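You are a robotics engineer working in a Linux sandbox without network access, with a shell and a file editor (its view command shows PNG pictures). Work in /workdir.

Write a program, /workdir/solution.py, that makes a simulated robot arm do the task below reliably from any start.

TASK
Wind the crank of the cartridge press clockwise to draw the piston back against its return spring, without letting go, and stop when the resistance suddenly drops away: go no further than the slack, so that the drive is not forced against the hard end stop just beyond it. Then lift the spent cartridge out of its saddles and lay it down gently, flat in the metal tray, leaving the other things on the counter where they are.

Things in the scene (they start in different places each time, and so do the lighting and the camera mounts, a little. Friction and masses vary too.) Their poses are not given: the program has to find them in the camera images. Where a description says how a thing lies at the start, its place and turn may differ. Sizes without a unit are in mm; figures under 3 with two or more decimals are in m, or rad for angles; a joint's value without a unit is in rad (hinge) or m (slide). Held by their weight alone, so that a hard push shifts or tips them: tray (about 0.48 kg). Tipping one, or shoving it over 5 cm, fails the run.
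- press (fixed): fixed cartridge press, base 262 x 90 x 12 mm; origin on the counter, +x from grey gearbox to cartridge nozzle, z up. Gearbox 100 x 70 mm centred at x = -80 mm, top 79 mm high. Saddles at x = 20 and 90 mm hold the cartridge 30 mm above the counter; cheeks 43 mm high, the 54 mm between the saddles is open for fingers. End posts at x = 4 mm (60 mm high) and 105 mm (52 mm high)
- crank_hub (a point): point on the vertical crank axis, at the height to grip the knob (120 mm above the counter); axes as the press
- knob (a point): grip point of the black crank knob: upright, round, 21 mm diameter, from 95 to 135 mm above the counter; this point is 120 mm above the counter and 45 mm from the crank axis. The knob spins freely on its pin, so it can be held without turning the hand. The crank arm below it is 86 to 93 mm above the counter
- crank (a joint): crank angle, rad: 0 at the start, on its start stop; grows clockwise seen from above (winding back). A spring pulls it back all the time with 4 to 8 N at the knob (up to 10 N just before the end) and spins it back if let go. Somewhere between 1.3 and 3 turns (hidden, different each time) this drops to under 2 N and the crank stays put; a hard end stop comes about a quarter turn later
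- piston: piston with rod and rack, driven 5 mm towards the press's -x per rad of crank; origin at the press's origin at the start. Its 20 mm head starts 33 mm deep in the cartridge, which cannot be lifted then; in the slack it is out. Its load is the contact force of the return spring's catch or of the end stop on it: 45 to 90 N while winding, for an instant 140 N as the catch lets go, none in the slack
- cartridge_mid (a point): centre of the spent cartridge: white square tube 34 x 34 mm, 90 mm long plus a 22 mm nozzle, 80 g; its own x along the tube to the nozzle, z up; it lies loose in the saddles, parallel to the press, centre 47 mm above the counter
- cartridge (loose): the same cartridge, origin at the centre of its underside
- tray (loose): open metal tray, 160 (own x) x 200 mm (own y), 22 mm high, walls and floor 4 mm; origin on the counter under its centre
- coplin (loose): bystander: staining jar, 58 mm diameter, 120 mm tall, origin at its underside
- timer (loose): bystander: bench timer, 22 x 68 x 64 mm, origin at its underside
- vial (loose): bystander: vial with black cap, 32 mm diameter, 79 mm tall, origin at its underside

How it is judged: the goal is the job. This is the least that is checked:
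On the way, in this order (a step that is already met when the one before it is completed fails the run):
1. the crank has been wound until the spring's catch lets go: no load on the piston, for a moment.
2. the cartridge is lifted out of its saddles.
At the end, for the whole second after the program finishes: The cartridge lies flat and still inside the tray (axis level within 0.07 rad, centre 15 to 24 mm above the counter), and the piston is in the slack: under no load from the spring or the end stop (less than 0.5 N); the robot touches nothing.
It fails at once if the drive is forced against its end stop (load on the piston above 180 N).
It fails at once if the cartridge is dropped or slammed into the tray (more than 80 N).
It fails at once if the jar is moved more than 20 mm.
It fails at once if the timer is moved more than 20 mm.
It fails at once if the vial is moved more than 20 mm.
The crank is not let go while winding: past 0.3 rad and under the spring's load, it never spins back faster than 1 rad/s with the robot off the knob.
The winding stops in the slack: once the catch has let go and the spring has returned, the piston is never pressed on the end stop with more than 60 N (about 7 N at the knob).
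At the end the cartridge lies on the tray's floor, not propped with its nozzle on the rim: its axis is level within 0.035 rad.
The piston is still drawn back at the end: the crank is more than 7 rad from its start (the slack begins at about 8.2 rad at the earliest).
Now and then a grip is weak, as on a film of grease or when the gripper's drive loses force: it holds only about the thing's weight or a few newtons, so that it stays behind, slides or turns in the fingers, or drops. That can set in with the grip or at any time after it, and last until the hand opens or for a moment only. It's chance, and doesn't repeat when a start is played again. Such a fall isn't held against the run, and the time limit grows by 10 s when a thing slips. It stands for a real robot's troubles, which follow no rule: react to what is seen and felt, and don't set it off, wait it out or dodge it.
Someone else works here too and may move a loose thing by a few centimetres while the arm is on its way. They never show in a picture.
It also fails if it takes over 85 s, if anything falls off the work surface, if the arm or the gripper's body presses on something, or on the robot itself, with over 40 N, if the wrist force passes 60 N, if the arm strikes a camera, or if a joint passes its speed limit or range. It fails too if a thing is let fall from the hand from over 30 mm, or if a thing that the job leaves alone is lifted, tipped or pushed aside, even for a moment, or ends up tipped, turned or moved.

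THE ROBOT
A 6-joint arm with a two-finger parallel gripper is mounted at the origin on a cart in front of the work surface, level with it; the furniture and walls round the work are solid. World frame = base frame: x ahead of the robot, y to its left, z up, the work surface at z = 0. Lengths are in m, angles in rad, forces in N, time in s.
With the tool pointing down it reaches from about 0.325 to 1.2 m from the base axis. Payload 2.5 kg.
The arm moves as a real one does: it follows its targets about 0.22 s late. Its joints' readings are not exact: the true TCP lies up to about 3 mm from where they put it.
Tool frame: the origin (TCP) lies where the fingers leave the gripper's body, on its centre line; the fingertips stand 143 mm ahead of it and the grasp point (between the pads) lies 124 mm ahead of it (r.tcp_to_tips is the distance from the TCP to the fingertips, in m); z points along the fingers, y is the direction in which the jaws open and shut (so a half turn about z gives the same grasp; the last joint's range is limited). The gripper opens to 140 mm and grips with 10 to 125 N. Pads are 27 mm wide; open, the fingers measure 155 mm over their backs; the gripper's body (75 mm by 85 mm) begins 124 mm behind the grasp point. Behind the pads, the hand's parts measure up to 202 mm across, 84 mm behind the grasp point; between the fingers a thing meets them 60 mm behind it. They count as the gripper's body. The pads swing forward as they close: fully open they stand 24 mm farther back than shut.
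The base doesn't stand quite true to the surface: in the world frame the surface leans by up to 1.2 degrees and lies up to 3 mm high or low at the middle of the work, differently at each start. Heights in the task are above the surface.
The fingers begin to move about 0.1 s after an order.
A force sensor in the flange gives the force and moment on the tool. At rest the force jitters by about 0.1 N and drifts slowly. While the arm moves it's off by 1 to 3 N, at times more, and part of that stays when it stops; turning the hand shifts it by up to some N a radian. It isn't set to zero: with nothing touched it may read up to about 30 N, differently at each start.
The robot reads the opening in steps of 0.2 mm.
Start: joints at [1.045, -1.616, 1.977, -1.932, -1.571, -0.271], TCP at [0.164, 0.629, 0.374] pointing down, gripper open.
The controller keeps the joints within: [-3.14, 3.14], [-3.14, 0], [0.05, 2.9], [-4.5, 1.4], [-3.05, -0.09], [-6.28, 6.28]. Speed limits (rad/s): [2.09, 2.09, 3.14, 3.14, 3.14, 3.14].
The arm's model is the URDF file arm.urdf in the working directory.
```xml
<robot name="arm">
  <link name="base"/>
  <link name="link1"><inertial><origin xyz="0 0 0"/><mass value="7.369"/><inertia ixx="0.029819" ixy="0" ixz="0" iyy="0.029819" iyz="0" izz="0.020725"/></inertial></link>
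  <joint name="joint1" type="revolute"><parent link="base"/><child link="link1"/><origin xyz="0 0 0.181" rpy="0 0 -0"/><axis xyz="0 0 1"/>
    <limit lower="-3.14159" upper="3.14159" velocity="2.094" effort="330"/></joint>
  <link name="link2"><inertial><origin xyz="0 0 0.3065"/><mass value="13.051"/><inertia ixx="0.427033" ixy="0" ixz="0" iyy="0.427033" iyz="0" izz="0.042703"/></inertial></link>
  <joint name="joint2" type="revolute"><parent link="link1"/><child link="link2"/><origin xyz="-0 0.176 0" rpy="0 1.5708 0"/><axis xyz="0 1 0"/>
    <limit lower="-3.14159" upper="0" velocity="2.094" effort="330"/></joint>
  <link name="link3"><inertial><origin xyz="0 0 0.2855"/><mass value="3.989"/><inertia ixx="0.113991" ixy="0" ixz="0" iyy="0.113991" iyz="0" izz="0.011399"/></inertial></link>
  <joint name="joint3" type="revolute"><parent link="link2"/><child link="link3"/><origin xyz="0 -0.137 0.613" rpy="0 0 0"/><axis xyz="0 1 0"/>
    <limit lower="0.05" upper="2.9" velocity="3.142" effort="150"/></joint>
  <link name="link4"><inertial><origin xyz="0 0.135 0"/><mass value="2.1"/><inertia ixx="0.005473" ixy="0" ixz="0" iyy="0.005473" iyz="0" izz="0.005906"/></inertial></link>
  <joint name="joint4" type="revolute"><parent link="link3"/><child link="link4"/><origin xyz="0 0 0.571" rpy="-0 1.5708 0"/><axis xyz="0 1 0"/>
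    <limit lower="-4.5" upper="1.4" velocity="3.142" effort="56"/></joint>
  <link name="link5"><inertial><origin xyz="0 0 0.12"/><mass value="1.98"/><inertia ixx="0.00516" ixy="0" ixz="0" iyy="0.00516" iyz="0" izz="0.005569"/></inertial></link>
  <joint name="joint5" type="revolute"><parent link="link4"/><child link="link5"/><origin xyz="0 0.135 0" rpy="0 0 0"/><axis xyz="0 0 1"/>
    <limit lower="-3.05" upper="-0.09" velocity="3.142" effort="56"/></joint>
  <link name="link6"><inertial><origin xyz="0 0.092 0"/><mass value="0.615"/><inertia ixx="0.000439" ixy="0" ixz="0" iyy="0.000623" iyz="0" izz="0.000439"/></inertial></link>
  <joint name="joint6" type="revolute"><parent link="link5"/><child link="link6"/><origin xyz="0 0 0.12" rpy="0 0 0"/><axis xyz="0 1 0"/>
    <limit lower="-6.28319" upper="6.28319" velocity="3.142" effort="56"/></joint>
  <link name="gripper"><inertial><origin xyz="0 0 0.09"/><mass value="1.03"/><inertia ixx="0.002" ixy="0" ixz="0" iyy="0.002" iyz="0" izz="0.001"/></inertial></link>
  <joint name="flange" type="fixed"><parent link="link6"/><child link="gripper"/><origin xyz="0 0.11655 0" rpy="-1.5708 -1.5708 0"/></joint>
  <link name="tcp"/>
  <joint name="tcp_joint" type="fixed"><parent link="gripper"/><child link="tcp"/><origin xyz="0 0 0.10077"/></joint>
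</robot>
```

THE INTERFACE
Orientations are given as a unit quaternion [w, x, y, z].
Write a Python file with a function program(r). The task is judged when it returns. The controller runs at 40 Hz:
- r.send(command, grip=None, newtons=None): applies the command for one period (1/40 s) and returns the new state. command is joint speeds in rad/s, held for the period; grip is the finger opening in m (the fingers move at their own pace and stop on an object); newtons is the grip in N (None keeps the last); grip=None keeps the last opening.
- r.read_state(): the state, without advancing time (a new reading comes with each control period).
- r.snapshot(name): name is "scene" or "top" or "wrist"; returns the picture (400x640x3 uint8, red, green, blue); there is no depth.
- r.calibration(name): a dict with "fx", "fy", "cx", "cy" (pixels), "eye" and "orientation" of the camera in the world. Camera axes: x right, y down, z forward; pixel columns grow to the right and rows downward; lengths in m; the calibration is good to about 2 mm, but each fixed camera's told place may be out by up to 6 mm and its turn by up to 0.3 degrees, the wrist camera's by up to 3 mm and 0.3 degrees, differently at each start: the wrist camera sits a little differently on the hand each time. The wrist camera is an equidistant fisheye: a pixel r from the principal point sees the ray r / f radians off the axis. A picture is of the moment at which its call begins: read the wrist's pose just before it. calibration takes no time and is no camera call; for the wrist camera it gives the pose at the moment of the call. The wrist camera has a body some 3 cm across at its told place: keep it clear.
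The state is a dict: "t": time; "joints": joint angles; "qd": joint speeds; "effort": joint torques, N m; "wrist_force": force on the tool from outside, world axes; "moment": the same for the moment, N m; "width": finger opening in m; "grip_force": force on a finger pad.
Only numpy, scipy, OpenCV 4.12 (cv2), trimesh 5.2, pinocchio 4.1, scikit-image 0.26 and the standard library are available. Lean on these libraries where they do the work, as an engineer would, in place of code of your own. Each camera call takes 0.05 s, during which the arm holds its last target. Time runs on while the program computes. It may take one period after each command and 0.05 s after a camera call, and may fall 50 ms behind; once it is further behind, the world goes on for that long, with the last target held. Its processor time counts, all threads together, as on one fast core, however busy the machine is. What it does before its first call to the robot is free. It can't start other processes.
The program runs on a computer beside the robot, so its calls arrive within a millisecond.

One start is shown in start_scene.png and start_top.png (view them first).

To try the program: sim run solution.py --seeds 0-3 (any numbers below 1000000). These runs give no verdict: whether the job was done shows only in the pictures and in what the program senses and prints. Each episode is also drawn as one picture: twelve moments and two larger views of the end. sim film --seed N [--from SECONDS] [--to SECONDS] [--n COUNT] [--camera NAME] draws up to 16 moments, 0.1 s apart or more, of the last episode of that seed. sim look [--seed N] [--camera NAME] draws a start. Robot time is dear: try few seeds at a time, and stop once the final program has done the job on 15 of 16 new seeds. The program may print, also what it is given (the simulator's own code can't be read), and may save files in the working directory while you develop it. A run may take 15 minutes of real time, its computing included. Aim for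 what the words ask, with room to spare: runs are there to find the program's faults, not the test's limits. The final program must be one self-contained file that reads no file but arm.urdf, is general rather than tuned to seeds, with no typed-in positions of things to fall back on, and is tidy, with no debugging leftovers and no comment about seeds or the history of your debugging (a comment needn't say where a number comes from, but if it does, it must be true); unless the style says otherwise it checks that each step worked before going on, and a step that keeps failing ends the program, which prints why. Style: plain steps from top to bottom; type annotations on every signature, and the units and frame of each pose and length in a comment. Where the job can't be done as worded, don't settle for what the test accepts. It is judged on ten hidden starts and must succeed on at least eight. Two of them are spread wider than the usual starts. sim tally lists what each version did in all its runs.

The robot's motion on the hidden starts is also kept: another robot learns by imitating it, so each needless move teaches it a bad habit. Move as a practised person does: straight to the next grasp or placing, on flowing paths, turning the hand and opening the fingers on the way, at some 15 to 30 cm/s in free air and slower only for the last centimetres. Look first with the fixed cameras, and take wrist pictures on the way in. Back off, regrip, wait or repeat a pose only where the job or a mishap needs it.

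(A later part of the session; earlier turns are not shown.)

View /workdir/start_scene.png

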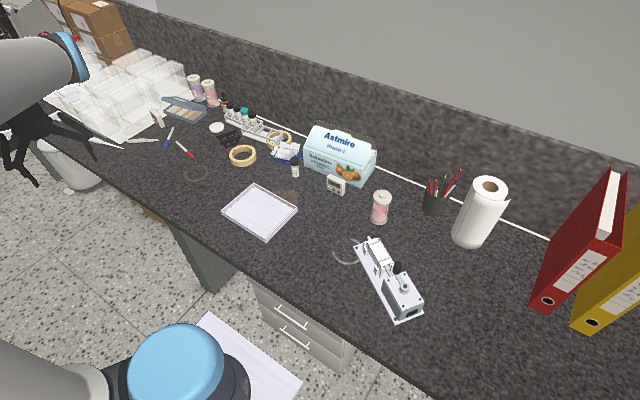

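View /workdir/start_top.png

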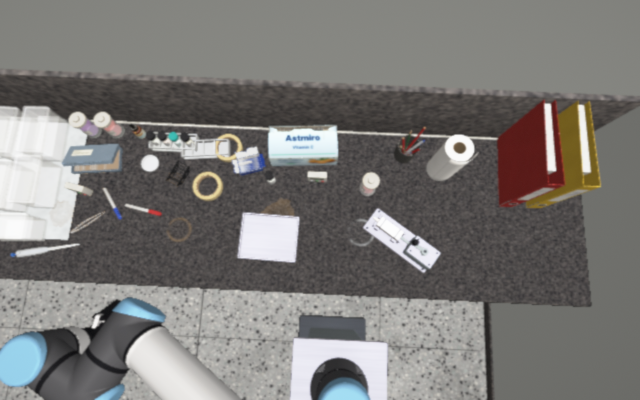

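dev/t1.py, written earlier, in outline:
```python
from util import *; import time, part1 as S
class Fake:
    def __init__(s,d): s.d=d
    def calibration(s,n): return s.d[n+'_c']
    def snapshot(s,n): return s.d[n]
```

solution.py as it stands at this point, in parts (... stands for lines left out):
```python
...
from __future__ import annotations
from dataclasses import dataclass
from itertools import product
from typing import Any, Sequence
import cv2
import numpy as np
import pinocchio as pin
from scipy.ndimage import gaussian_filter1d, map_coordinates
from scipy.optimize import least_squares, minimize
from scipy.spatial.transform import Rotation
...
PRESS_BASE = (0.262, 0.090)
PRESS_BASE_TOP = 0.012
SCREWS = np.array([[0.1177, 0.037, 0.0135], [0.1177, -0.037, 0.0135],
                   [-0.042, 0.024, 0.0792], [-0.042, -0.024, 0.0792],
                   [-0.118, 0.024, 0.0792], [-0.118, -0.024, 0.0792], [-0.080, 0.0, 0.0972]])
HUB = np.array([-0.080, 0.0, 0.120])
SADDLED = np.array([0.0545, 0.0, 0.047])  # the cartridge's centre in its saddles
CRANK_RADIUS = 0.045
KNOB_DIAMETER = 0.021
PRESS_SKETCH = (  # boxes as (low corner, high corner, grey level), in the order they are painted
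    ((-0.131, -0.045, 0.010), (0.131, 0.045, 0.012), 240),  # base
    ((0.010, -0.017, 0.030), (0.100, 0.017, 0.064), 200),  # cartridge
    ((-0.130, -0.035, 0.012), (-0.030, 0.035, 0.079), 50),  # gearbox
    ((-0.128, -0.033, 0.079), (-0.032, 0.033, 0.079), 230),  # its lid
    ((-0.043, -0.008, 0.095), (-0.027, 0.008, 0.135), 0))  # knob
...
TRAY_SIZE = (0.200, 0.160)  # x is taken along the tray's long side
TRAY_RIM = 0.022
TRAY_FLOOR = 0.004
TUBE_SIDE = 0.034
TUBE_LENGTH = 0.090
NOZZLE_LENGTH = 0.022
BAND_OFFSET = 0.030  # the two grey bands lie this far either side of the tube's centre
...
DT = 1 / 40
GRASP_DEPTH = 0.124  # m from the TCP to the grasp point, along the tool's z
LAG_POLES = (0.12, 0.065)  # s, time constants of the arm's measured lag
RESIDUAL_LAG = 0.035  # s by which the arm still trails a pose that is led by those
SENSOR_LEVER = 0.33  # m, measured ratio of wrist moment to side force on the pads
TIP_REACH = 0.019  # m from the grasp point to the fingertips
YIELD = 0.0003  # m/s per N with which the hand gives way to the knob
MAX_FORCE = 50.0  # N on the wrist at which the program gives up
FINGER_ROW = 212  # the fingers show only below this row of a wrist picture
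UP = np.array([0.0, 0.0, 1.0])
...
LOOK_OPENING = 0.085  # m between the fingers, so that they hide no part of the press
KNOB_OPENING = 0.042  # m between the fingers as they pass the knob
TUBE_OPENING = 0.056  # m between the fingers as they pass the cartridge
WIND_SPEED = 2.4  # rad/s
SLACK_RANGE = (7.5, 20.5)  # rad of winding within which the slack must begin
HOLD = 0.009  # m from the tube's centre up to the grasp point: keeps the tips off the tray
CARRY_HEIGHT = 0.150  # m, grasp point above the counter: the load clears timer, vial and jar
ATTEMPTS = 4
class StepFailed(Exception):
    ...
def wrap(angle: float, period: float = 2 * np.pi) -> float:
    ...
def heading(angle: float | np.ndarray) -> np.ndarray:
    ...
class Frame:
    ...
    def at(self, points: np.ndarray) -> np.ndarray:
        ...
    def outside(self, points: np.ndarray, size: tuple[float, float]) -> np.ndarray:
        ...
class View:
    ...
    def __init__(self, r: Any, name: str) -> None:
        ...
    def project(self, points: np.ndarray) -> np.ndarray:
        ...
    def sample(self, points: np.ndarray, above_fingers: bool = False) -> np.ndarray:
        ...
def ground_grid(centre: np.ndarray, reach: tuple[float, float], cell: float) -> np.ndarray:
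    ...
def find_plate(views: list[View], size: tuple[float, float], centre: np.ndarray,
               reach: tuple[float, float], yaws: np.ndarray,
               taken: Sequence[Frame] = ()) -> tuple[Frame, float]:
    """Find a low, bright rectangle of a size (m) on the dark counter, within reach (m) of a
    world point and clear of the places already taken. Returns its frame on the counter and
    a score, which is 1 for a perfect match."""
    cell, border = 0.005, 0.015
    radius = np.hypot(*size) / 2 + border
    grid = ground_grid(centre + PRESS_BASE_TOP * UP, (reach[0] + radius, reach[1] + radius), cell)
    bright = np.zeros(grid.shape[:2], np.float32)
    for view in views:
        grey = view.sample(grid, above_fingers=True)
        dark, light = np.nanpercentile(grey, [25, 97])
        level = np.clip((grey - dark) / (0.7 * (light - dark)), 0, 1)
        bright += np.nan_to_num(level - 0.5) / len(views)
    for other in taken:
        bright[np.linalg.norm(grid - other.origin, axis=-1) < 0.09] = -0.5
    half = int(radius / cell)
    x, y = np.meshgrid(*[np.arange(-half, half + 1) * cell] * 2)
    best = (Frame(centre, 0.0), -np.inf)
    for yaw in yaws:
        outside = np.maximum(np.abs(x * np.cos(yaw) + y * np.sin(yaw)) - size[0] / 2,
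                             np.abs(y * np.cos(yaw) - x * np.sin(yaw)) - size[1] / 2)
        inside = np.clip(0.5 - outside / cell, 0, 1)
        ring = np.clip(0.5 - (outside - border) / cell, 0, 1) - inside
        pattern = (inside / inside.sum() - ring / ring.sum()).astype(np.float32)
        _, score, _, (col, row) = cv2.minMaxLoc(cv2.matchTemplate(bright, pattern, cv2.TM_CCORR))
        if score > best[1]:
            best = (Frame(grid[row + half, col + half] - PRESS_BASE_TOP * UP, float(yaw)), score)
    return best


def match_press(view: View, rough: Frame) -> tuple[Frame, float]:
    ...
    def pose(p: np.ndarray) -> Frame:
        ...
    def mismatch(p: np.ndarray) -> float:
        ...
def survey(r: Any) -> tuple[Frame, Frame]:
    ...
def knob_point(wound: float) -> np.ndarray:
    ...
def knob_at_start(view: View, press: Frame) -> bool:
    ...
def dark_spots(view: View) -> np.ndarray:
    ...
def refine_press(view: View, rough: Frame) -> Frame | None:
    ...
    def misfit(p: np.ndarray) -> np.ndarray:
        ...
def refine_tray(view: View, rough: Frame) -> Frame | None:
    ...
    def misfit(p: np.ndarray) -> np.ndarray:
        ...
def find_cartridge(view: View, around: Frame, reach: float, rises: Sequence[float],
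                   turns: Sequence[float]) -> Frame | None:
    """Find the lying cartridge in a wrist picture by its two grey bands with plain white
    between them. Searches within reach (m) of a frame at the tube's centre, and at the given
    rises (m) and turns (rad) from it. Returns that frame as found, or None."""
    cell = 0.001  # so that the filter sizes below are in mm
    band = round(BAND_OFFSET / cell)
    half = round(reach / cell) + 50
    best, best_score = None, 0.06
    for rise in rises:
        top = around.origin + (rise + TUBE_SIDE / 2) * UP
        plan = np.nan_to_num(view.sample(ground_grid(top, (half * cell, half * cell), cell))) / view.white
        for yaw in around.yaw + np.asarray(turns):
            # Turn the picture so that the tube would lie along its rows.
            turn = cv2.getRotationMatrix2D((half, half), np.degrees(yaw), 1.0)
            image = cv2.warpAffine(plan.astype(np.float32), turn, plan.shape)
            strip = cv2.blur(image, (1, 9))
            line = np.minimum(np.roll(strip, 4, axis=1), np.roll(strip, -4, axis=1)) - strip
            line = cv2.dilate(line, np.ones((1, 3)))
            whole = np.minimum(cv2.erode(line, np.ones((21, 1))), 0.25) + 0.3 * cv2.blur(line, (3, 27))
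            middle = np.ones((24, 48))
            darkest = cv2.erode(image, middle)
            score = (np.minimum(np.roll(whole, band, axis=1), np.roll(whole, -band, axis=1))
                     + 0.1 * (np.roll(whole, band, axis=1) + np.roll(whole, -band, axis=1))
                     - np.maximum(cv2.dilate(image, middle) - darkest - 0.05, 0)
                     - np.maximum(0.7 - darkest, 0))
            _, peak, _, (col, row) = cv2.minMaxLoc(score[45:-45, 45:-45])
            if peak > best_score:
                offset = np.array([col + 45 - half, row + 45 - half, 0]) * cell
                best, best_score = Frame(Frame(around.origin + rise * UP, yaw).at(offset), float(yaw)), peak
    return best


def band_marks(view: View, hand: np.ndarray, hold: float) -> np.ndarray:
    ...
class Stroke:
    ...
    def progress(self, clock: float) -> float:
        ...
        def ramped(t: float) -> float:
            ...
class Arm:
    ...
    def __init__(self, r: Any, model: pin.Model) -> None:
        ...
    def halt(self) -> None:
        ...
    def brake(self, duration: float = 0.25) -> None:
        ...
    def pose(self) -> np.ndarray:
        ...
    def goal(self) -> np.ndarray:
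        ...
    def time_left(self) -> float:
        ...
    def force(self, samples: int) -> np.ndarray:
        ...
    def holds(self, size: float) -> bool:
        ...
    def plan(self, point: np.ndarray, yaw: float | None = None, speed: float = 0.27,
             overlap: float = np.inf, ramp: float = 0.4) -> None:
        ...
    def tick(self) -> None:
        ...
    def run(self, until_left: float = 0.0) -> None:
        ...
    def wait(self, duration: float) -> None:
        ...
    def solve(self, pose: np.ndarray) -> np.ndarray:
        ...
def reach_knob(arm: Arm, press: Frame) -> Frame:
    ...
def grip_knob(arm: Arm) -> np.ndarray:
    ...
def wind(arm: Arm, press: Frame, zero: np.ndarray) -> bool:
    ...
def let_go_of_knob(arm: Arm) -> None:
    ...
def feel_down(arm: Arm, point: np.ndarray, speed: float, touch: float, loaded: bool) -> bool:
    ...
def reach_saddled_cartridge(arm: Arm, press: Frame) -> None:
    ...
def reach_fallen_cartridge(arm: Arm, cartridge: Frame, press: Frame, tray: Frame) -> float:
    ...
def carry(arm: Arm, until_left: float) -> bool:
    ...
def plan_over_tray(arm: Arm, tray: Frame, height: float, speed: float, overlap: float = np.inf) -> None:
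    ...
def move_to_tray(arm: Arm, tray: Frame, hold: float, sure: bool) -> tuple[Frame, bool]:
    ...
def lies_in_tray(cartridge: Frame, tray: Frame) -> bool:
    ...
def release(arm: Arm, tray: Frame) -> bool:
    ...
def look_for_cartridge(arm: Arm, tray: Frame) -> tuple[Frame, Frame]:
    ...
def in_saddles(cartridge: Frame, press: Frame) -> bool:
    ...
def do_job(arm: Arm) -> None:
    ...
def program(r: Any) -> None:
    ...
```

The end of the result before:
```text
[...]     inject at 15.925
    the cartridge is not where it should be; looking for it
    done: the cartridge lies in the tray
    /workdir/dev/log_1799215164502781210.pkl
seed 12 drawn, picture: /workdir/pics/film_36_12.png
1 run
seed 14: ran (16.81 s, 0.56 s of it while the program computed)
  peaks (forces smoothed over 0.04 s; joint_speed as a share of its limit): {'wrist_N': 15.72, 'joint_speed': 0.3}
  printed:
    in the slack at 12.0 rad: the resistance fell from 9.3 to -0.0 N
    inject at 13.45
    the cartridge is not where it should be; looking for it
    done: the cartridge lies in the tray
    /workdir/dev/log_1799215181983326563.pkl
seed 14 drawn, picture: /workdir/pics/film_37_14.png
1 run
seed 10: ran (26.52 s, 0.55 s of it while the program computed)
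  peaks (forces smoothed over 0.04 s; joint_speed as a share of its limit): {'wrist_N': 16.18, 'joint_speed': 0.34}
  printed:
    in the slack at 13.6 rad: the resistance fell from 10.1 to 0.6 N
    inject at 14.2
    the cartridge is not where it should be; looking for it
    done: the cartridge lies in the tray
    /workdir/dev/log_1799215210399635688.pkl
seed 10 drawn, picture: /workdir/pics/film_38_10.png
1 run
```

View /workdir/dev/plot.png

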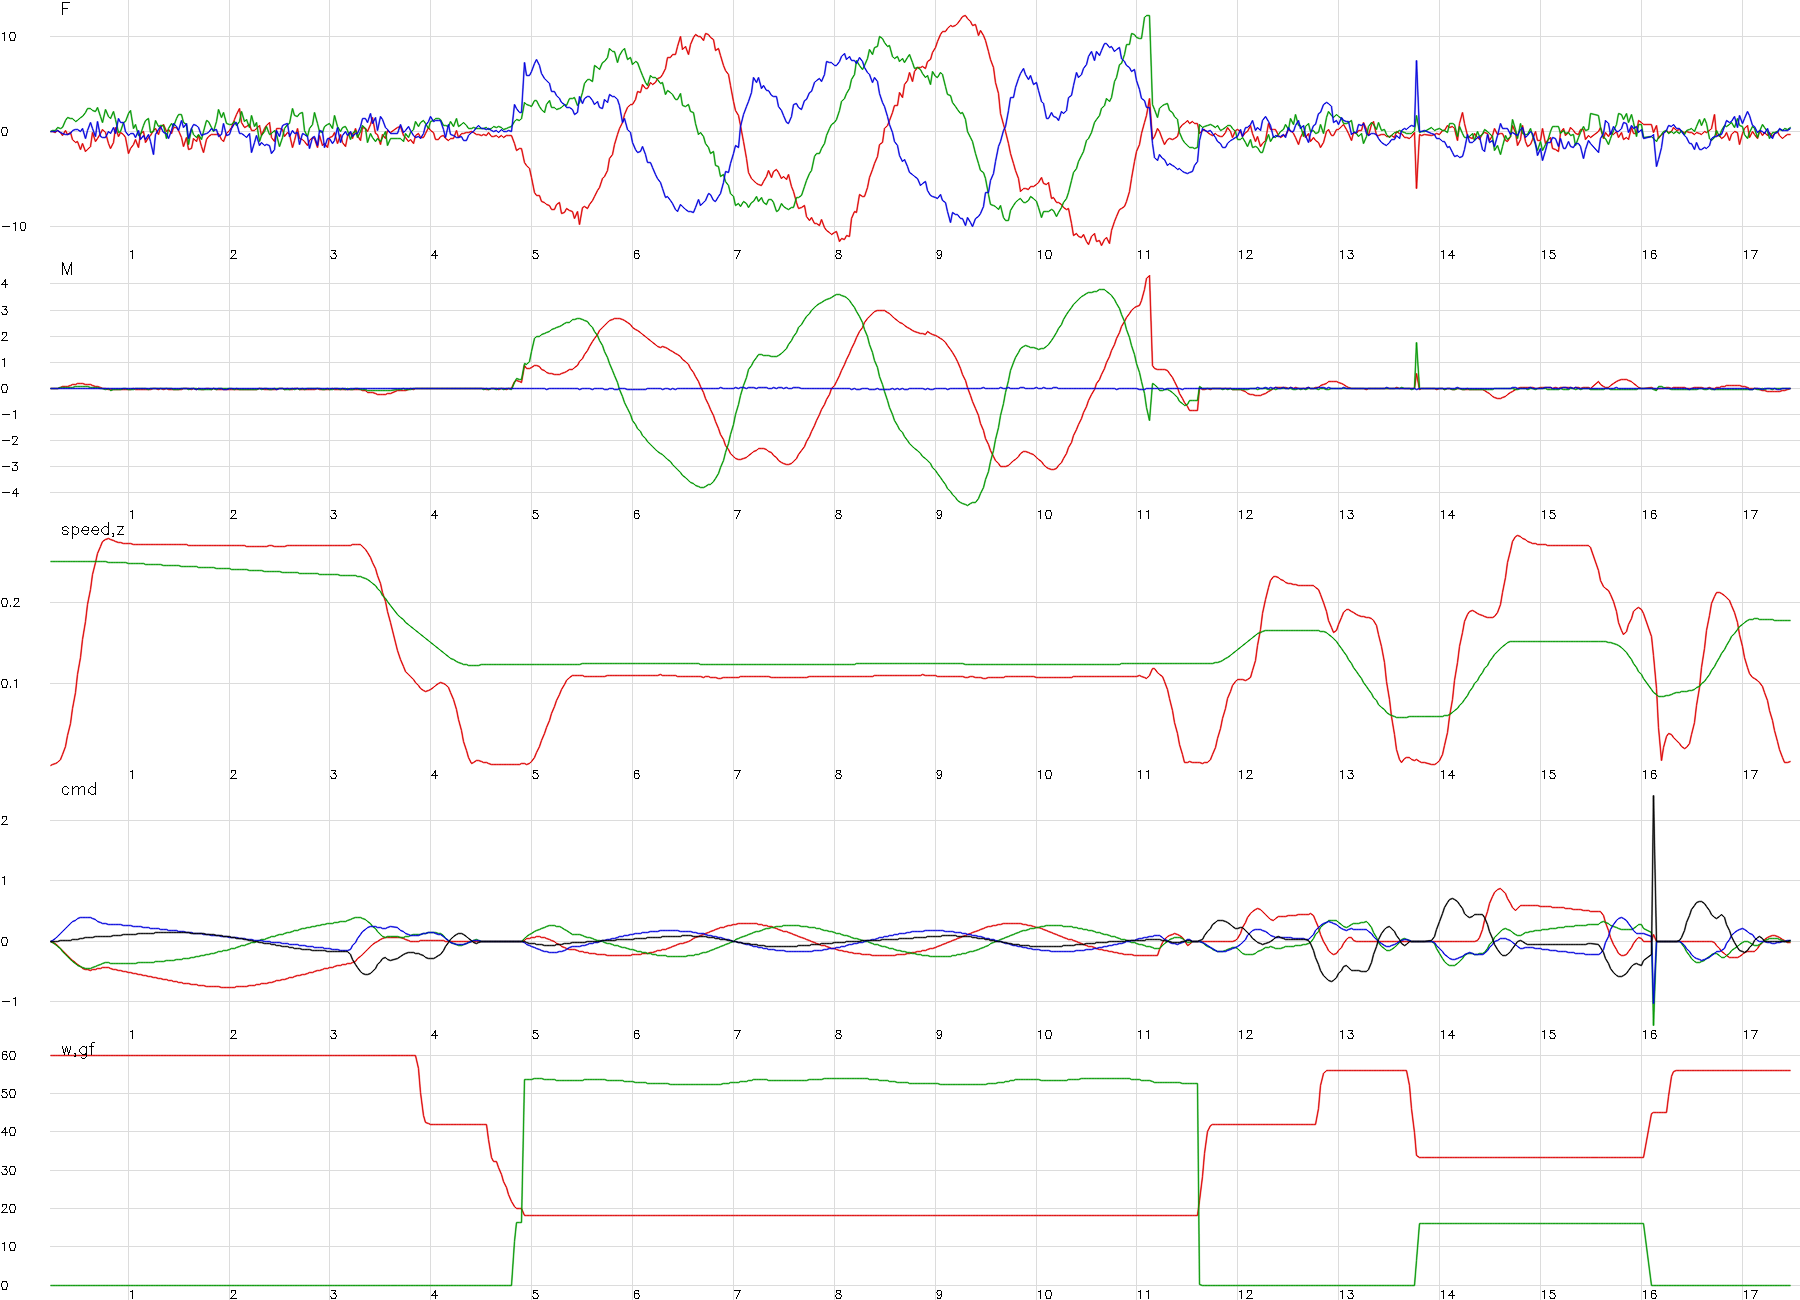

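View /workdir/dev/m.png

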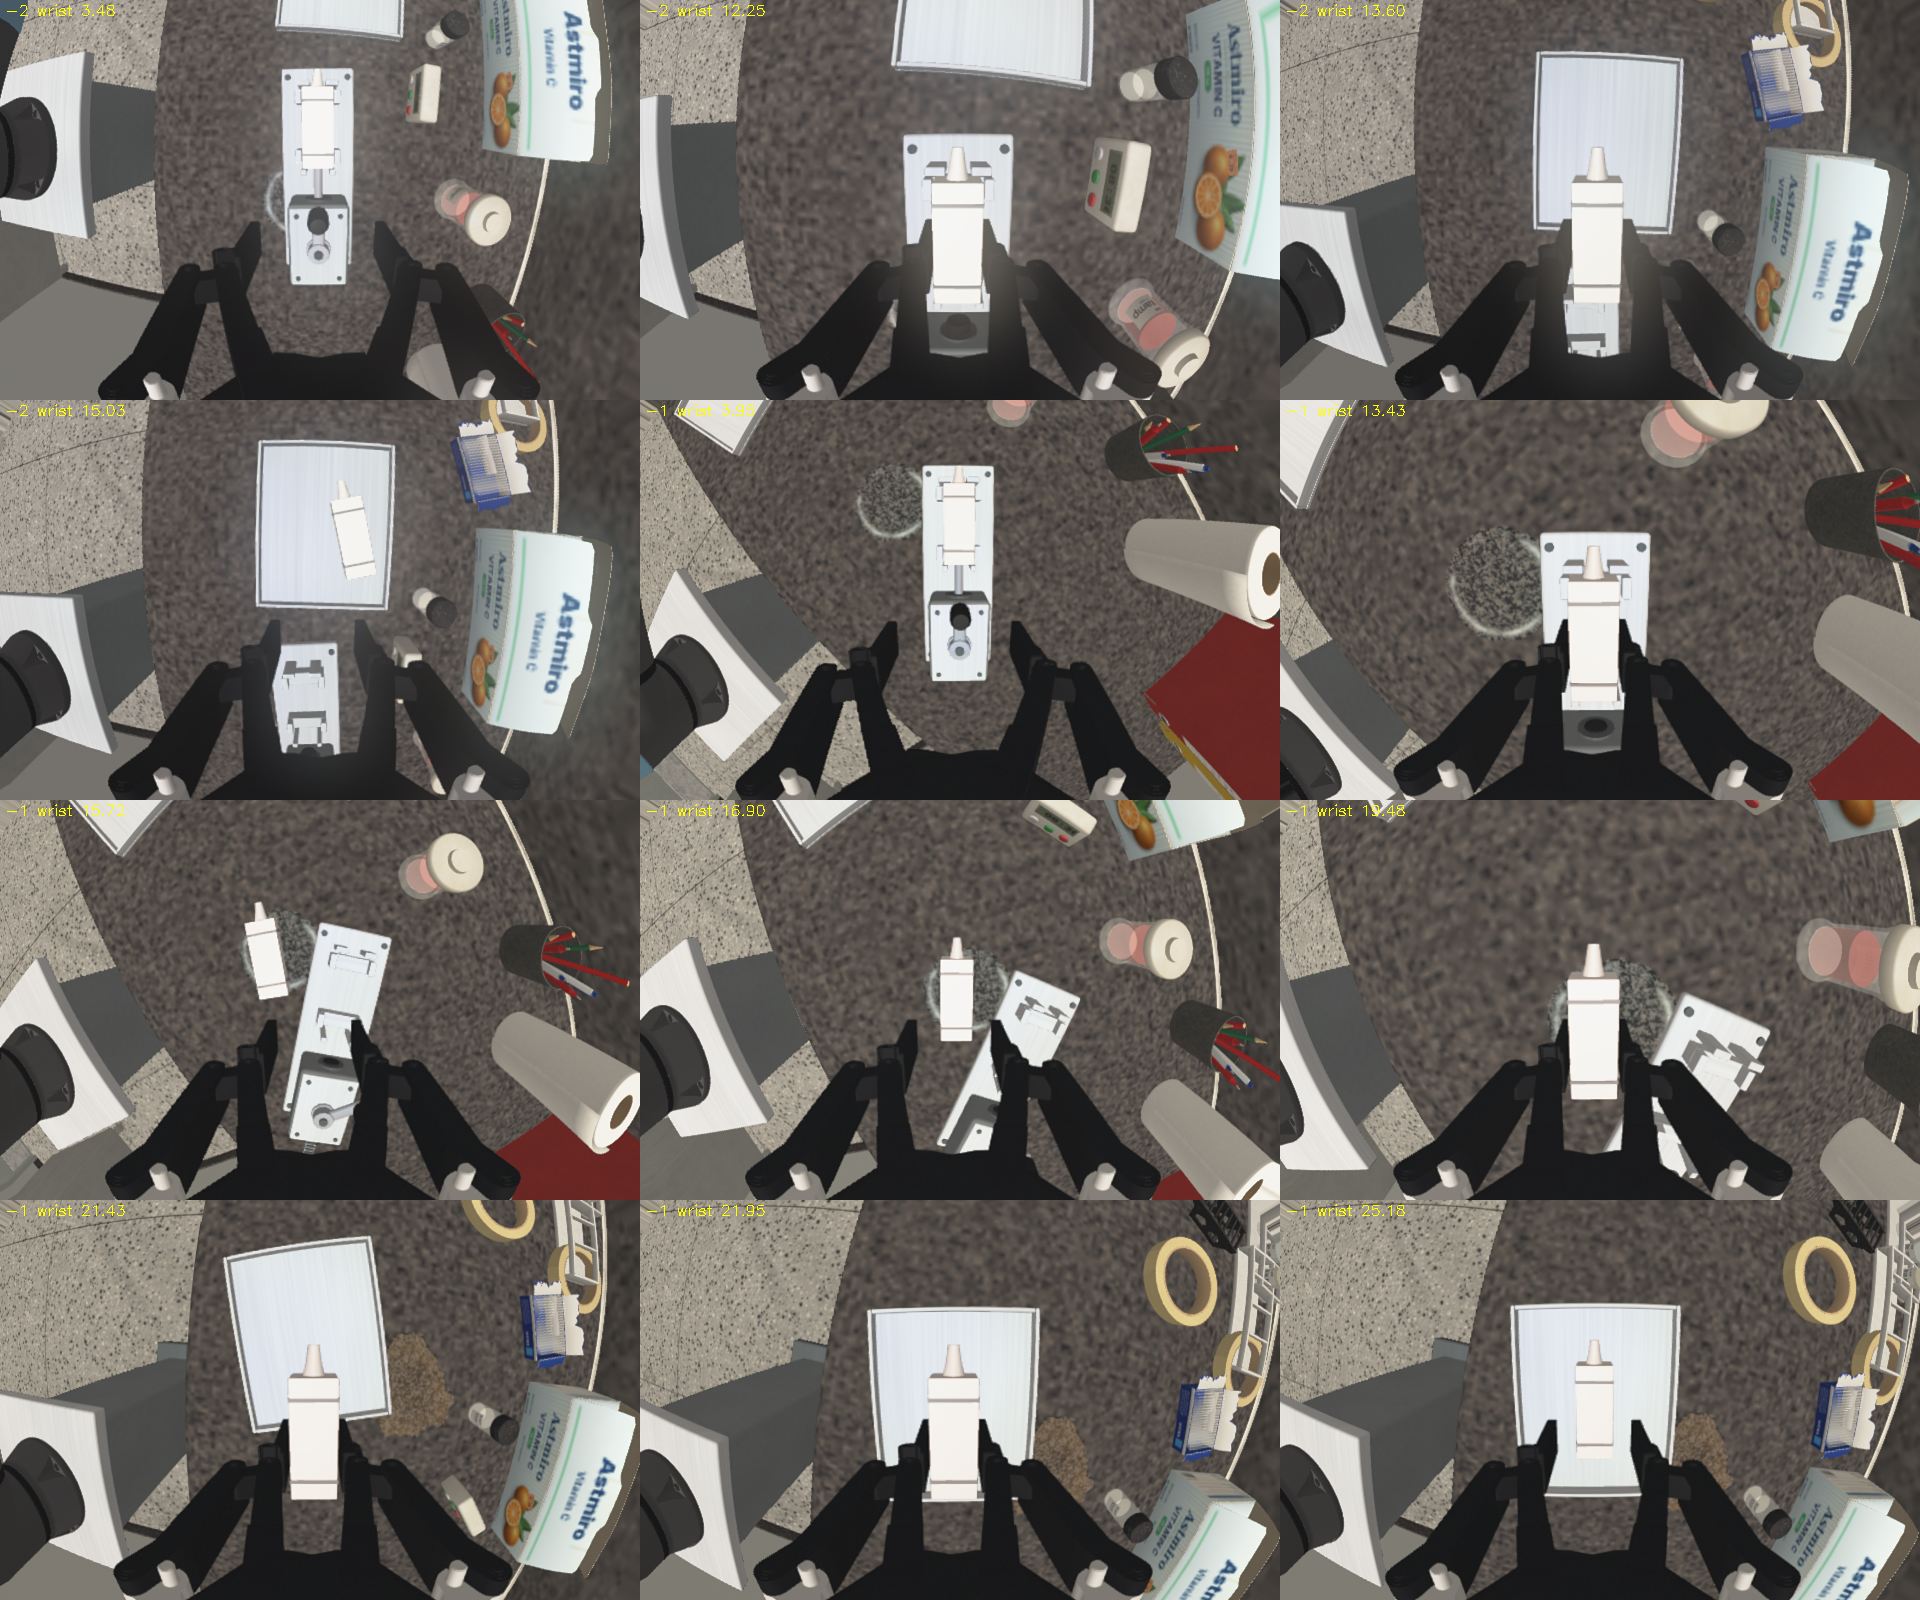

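```bash
cd /workdir/dev; python - <<'E'
import sys,types,glob,pickle,numpy as np,cv2
from t1 import Fake
src=open('../solution.py').read().replace("best, best_score = None, 0.06","best, best_score = None, -9").replace("peak\n    return best\n","peak\n    return best,best_score\n")
S=types.ModuleType('s'); sys.modules['s']=S; exec(src,S.__dict__)
for f in sorted(glob.glob('log_*.pkl'))[7:]:
    log,pics=pickle.load(open(f,'rb'))
    for n,s,c,im in pics[3:]:
        if n=='wrist' and s['width']>.05 and s['t']>10 and c['eye'][2]>.29:
            v=S.View(Fake({n:im,n+'_c':c}),n); A=(S.Frame(np.r_[c['eye'][:2],.017],1.5),.18,(0.002,0.016,0.03,.044),np.radians(np.arange(-90,90,5)))
            b,sc=S.find_cartridge(v,*A)
            cv2.fillPoly(v.grey,[v.project(b.at(np.array([[.04,.02,.017],[.04,-.02,.017],[-.04,-.02,.017],[-.04,.02,.017]]))).astype(np.int32)],float(v.white*.97))
            b2,s2=S.find_cartridge(v,*A); print(round(s['t'],1),round(c['eye'][2],2),'true %.2f false %.2f'%(sc,s2),b.origin.round(3),b2.origin.round(3))
E
```

```text
12.7 0.38 true 0.28 false 0.03 [ 0.528 -0.019  0.047] [ 0.562 -0.148  0.019]
13.9 0.36 true 0.26 false 0.02 [ 0.527 -0.016  0.061] [0.537 0.002 0.061]
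21.0 0.31 true 0.36 false 0.07 [0.407 0.425 0.033] [0.361 0.483 0.047]
15.9 0.38 true 0.38 false 0.04 [ 0.633 -0.041  0.047] [ 0.639 -0.043  0.033]
17.1 0.35 true 0.40 false 0.03 [ 0.633 -0.042  0.047] [ 0.641 -0.034  0.047]
24.4 0.3 true 0.30 false 0.06 [0.427 0.394 0.019] [0.469 0.469 0.019]
13.9 0.38 true 0.32 false 0.14 [0.444 0.148 0.019] [0.46  0.05  0.061]
15.1 0.36 true 0.18 false 0.06 [0.446 0.146 0.019] [0.408 0.26  0.019]
21.8 0.3 true 0.35 false 0.10 [0.451 0.306 0.019] [0.418 0.37  0.033]
16.9 0.38 true 0.16 false 0.05 [0.472 0.183 0.019] [0.457 0.279 0.019]
18.2 0.36 true 0.14 false 0.05 [0.472 0.182 0.019] [0.534 0.242 0.061]
23.7 0.32 true 0.16 false 0.06 [0.512 0.211 0.019] [0.466 0.273 0.047]
18.1 0.31 true 0.41 false 0.08 [0.491 0.274 0.019] [0.461 0.344 0.047]
18.1 0.31 true 0.39 false 0.06 [0.446 0.283 0.019] [0.46  0.357 0.047]
17.0 0.31 true 0.18 false 0.06 [0.509 0.209 0.019] [0.467 0.271 0.047]
19.5 0.3 true 0.44 false 0.06 [0.445 0.259 0.019] [0.4   0.32  0.047]
16.1 0.3 true 0.36 false 0.08 [0.556 0.262 0.019] [0.588 0.326 0.033]
18.4 0.31 true 0.32 false 0.06 [0.427 0.271 0.019] [0.394 0.341 0.047]
16.8 0.31 true 0.14 false 0.05 [0.445 0.252 0.019] [0.399 0.323 0.061]
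17.5 0.31 true 0.24 false 0.05 [0.523 0.28  0.033] [0.472 0.34  0.061]
10.2 0.4 true 0.31 false 0.01 [ 0.51  -0.008  0.061] [0.498 0.012 0.019]
25.4 0.31 true 0.40 false 0.08 [0.471 0.278 0.033] [0.456 0.351 0.047]
17.5 0.38 true 0.37 false 0.08 [0.518 0.261 0.019] [0.463 0.312 0.061]
15.0 0.38 true 0.37 false 0.07 [0.585 0.25  0.019] [0.585 0.327 0.047]
15.7 0.38 true 0.33 false 0.22 [ 0.504 -0.06   0.019] [ 0.564 -0.116  0.061]
16.9 0.35 true 0.28 false 0.00 [ 0.503 -0.06   0.019] [ 0.503 -0.067  0.047]
25.2 0.31 true 0.41 false 0.06 [0.445 0.284 0.019] [0.46  0.357 0.047]
```

```bash
cd /workdir/dev; cat > t7.py <<'E'
import sys,types,glob,pickle,numpy as np,cv2
from t1 import Fake
src=open('../solution.py').read()
import re
src=re.sub(r"best, best_score = None, [\d.]+","best, best_score = None, -9",src).replace("peak\n    return best\n","peak\n    return best,best_score\n")
S=types.ModuleType('s'); sys.modules['s']=S; exec(src,S.__dict__)
O=[]
for f in sorted(glob.glob('log_*.pkl'))[7:]:
    log,pics=pickle.load(open(f,'rb'))
    for n,s,c,im in pics[3:]:
        if n=='wrist' and s['width']>.05 and s['t']>10 and c['eye'][2]>.34:
            v=S.View(Fake({n:im,n+'_c':c}),n); run=lambda:[S.find_cartridge(v,S.Frame(np.r_[c['eye'][:2],.017],1.5),.18,(z,),np.radians(np.arange(-90,90,5))) for z in (0.002,0.016,0.03,.044)]
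            T=run(); b=max(T,key=lambda x:x[1])[0]
            cv2.fillPoly(v.grey,[v.project(b.at(np.array([[.04,.02,.017],[.04,-.02,.017],[-.04,-.02,.017],[-.04,.02,.017]]))).astype(np.int32)],float(v.white*.97))
            F=run(); print(round(s['t'],1),np.round([x[1] for x in T],2),np.round([x[1] for x in F],2))
            b2,s2=max(F,key=lambda x:x[1])
            if s2>.12 or max(x[1] for x in T)<.17:
              for bb in (b,b2):
                g=S.View(Fake({n:im,n+'_c':c}),n).sample(bb.at(S.ground_grid(.017*S.UP,(.08,.04),.0002))); O.append(np.nan_to_num(g).astype(np.uint8))
cv2.imwrite('m.png',np.vstack([np.hstack(O[i:i+2]) for i in range(0,len(O),2)]))
E
python t7.py
```

View /workdir/dev/m.png

```text
12.7 [0.03 0.15 0.28 0.26] [0.03 0.   0.01 0.  ]
13.9 [0.03 0.14 0.26 0.26] [0.02 0.01 0.02 0.02]
15.9 [0.03 0.16 0.38 0.37] [0.03 0.04 0.03 0.01]
17.1 [0.03 0.24 0.4  0.33] [0.01 0.02 0.03 0.02]
13.9 [0.32 0.05 0.13 0.14] [0.06 0.05 0.13 0.14]
15.1 [0.18 0.05 0.05 0.06] [0.06 0.05 0.05 0.06]
16.9 [0.16 0.16 0.05 0.04] [0.05 0.04 0.05 0.04]
18.2 [0.14 0.13 0.05 0.05] [0.04 0.04 0.04 0.05]
10.2 [0.03 0.26 0.3  0.31] [0.01 0.01 0.01 0.01]
17.5 [0.37 0.36 0.19 0.08] [0.05 0.04 0.04 0.08]
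15.0 [0.37 0.33 0.07 0.06] [0.04 0.07 0.07 0.06]
15.7 [0.33 0.28 0.22 0.22] [0.04 0.1  0.22 0.22]
16.9 [ 0.28  0.23  0.   -0.03] [0. 0. 0. 0.]
```

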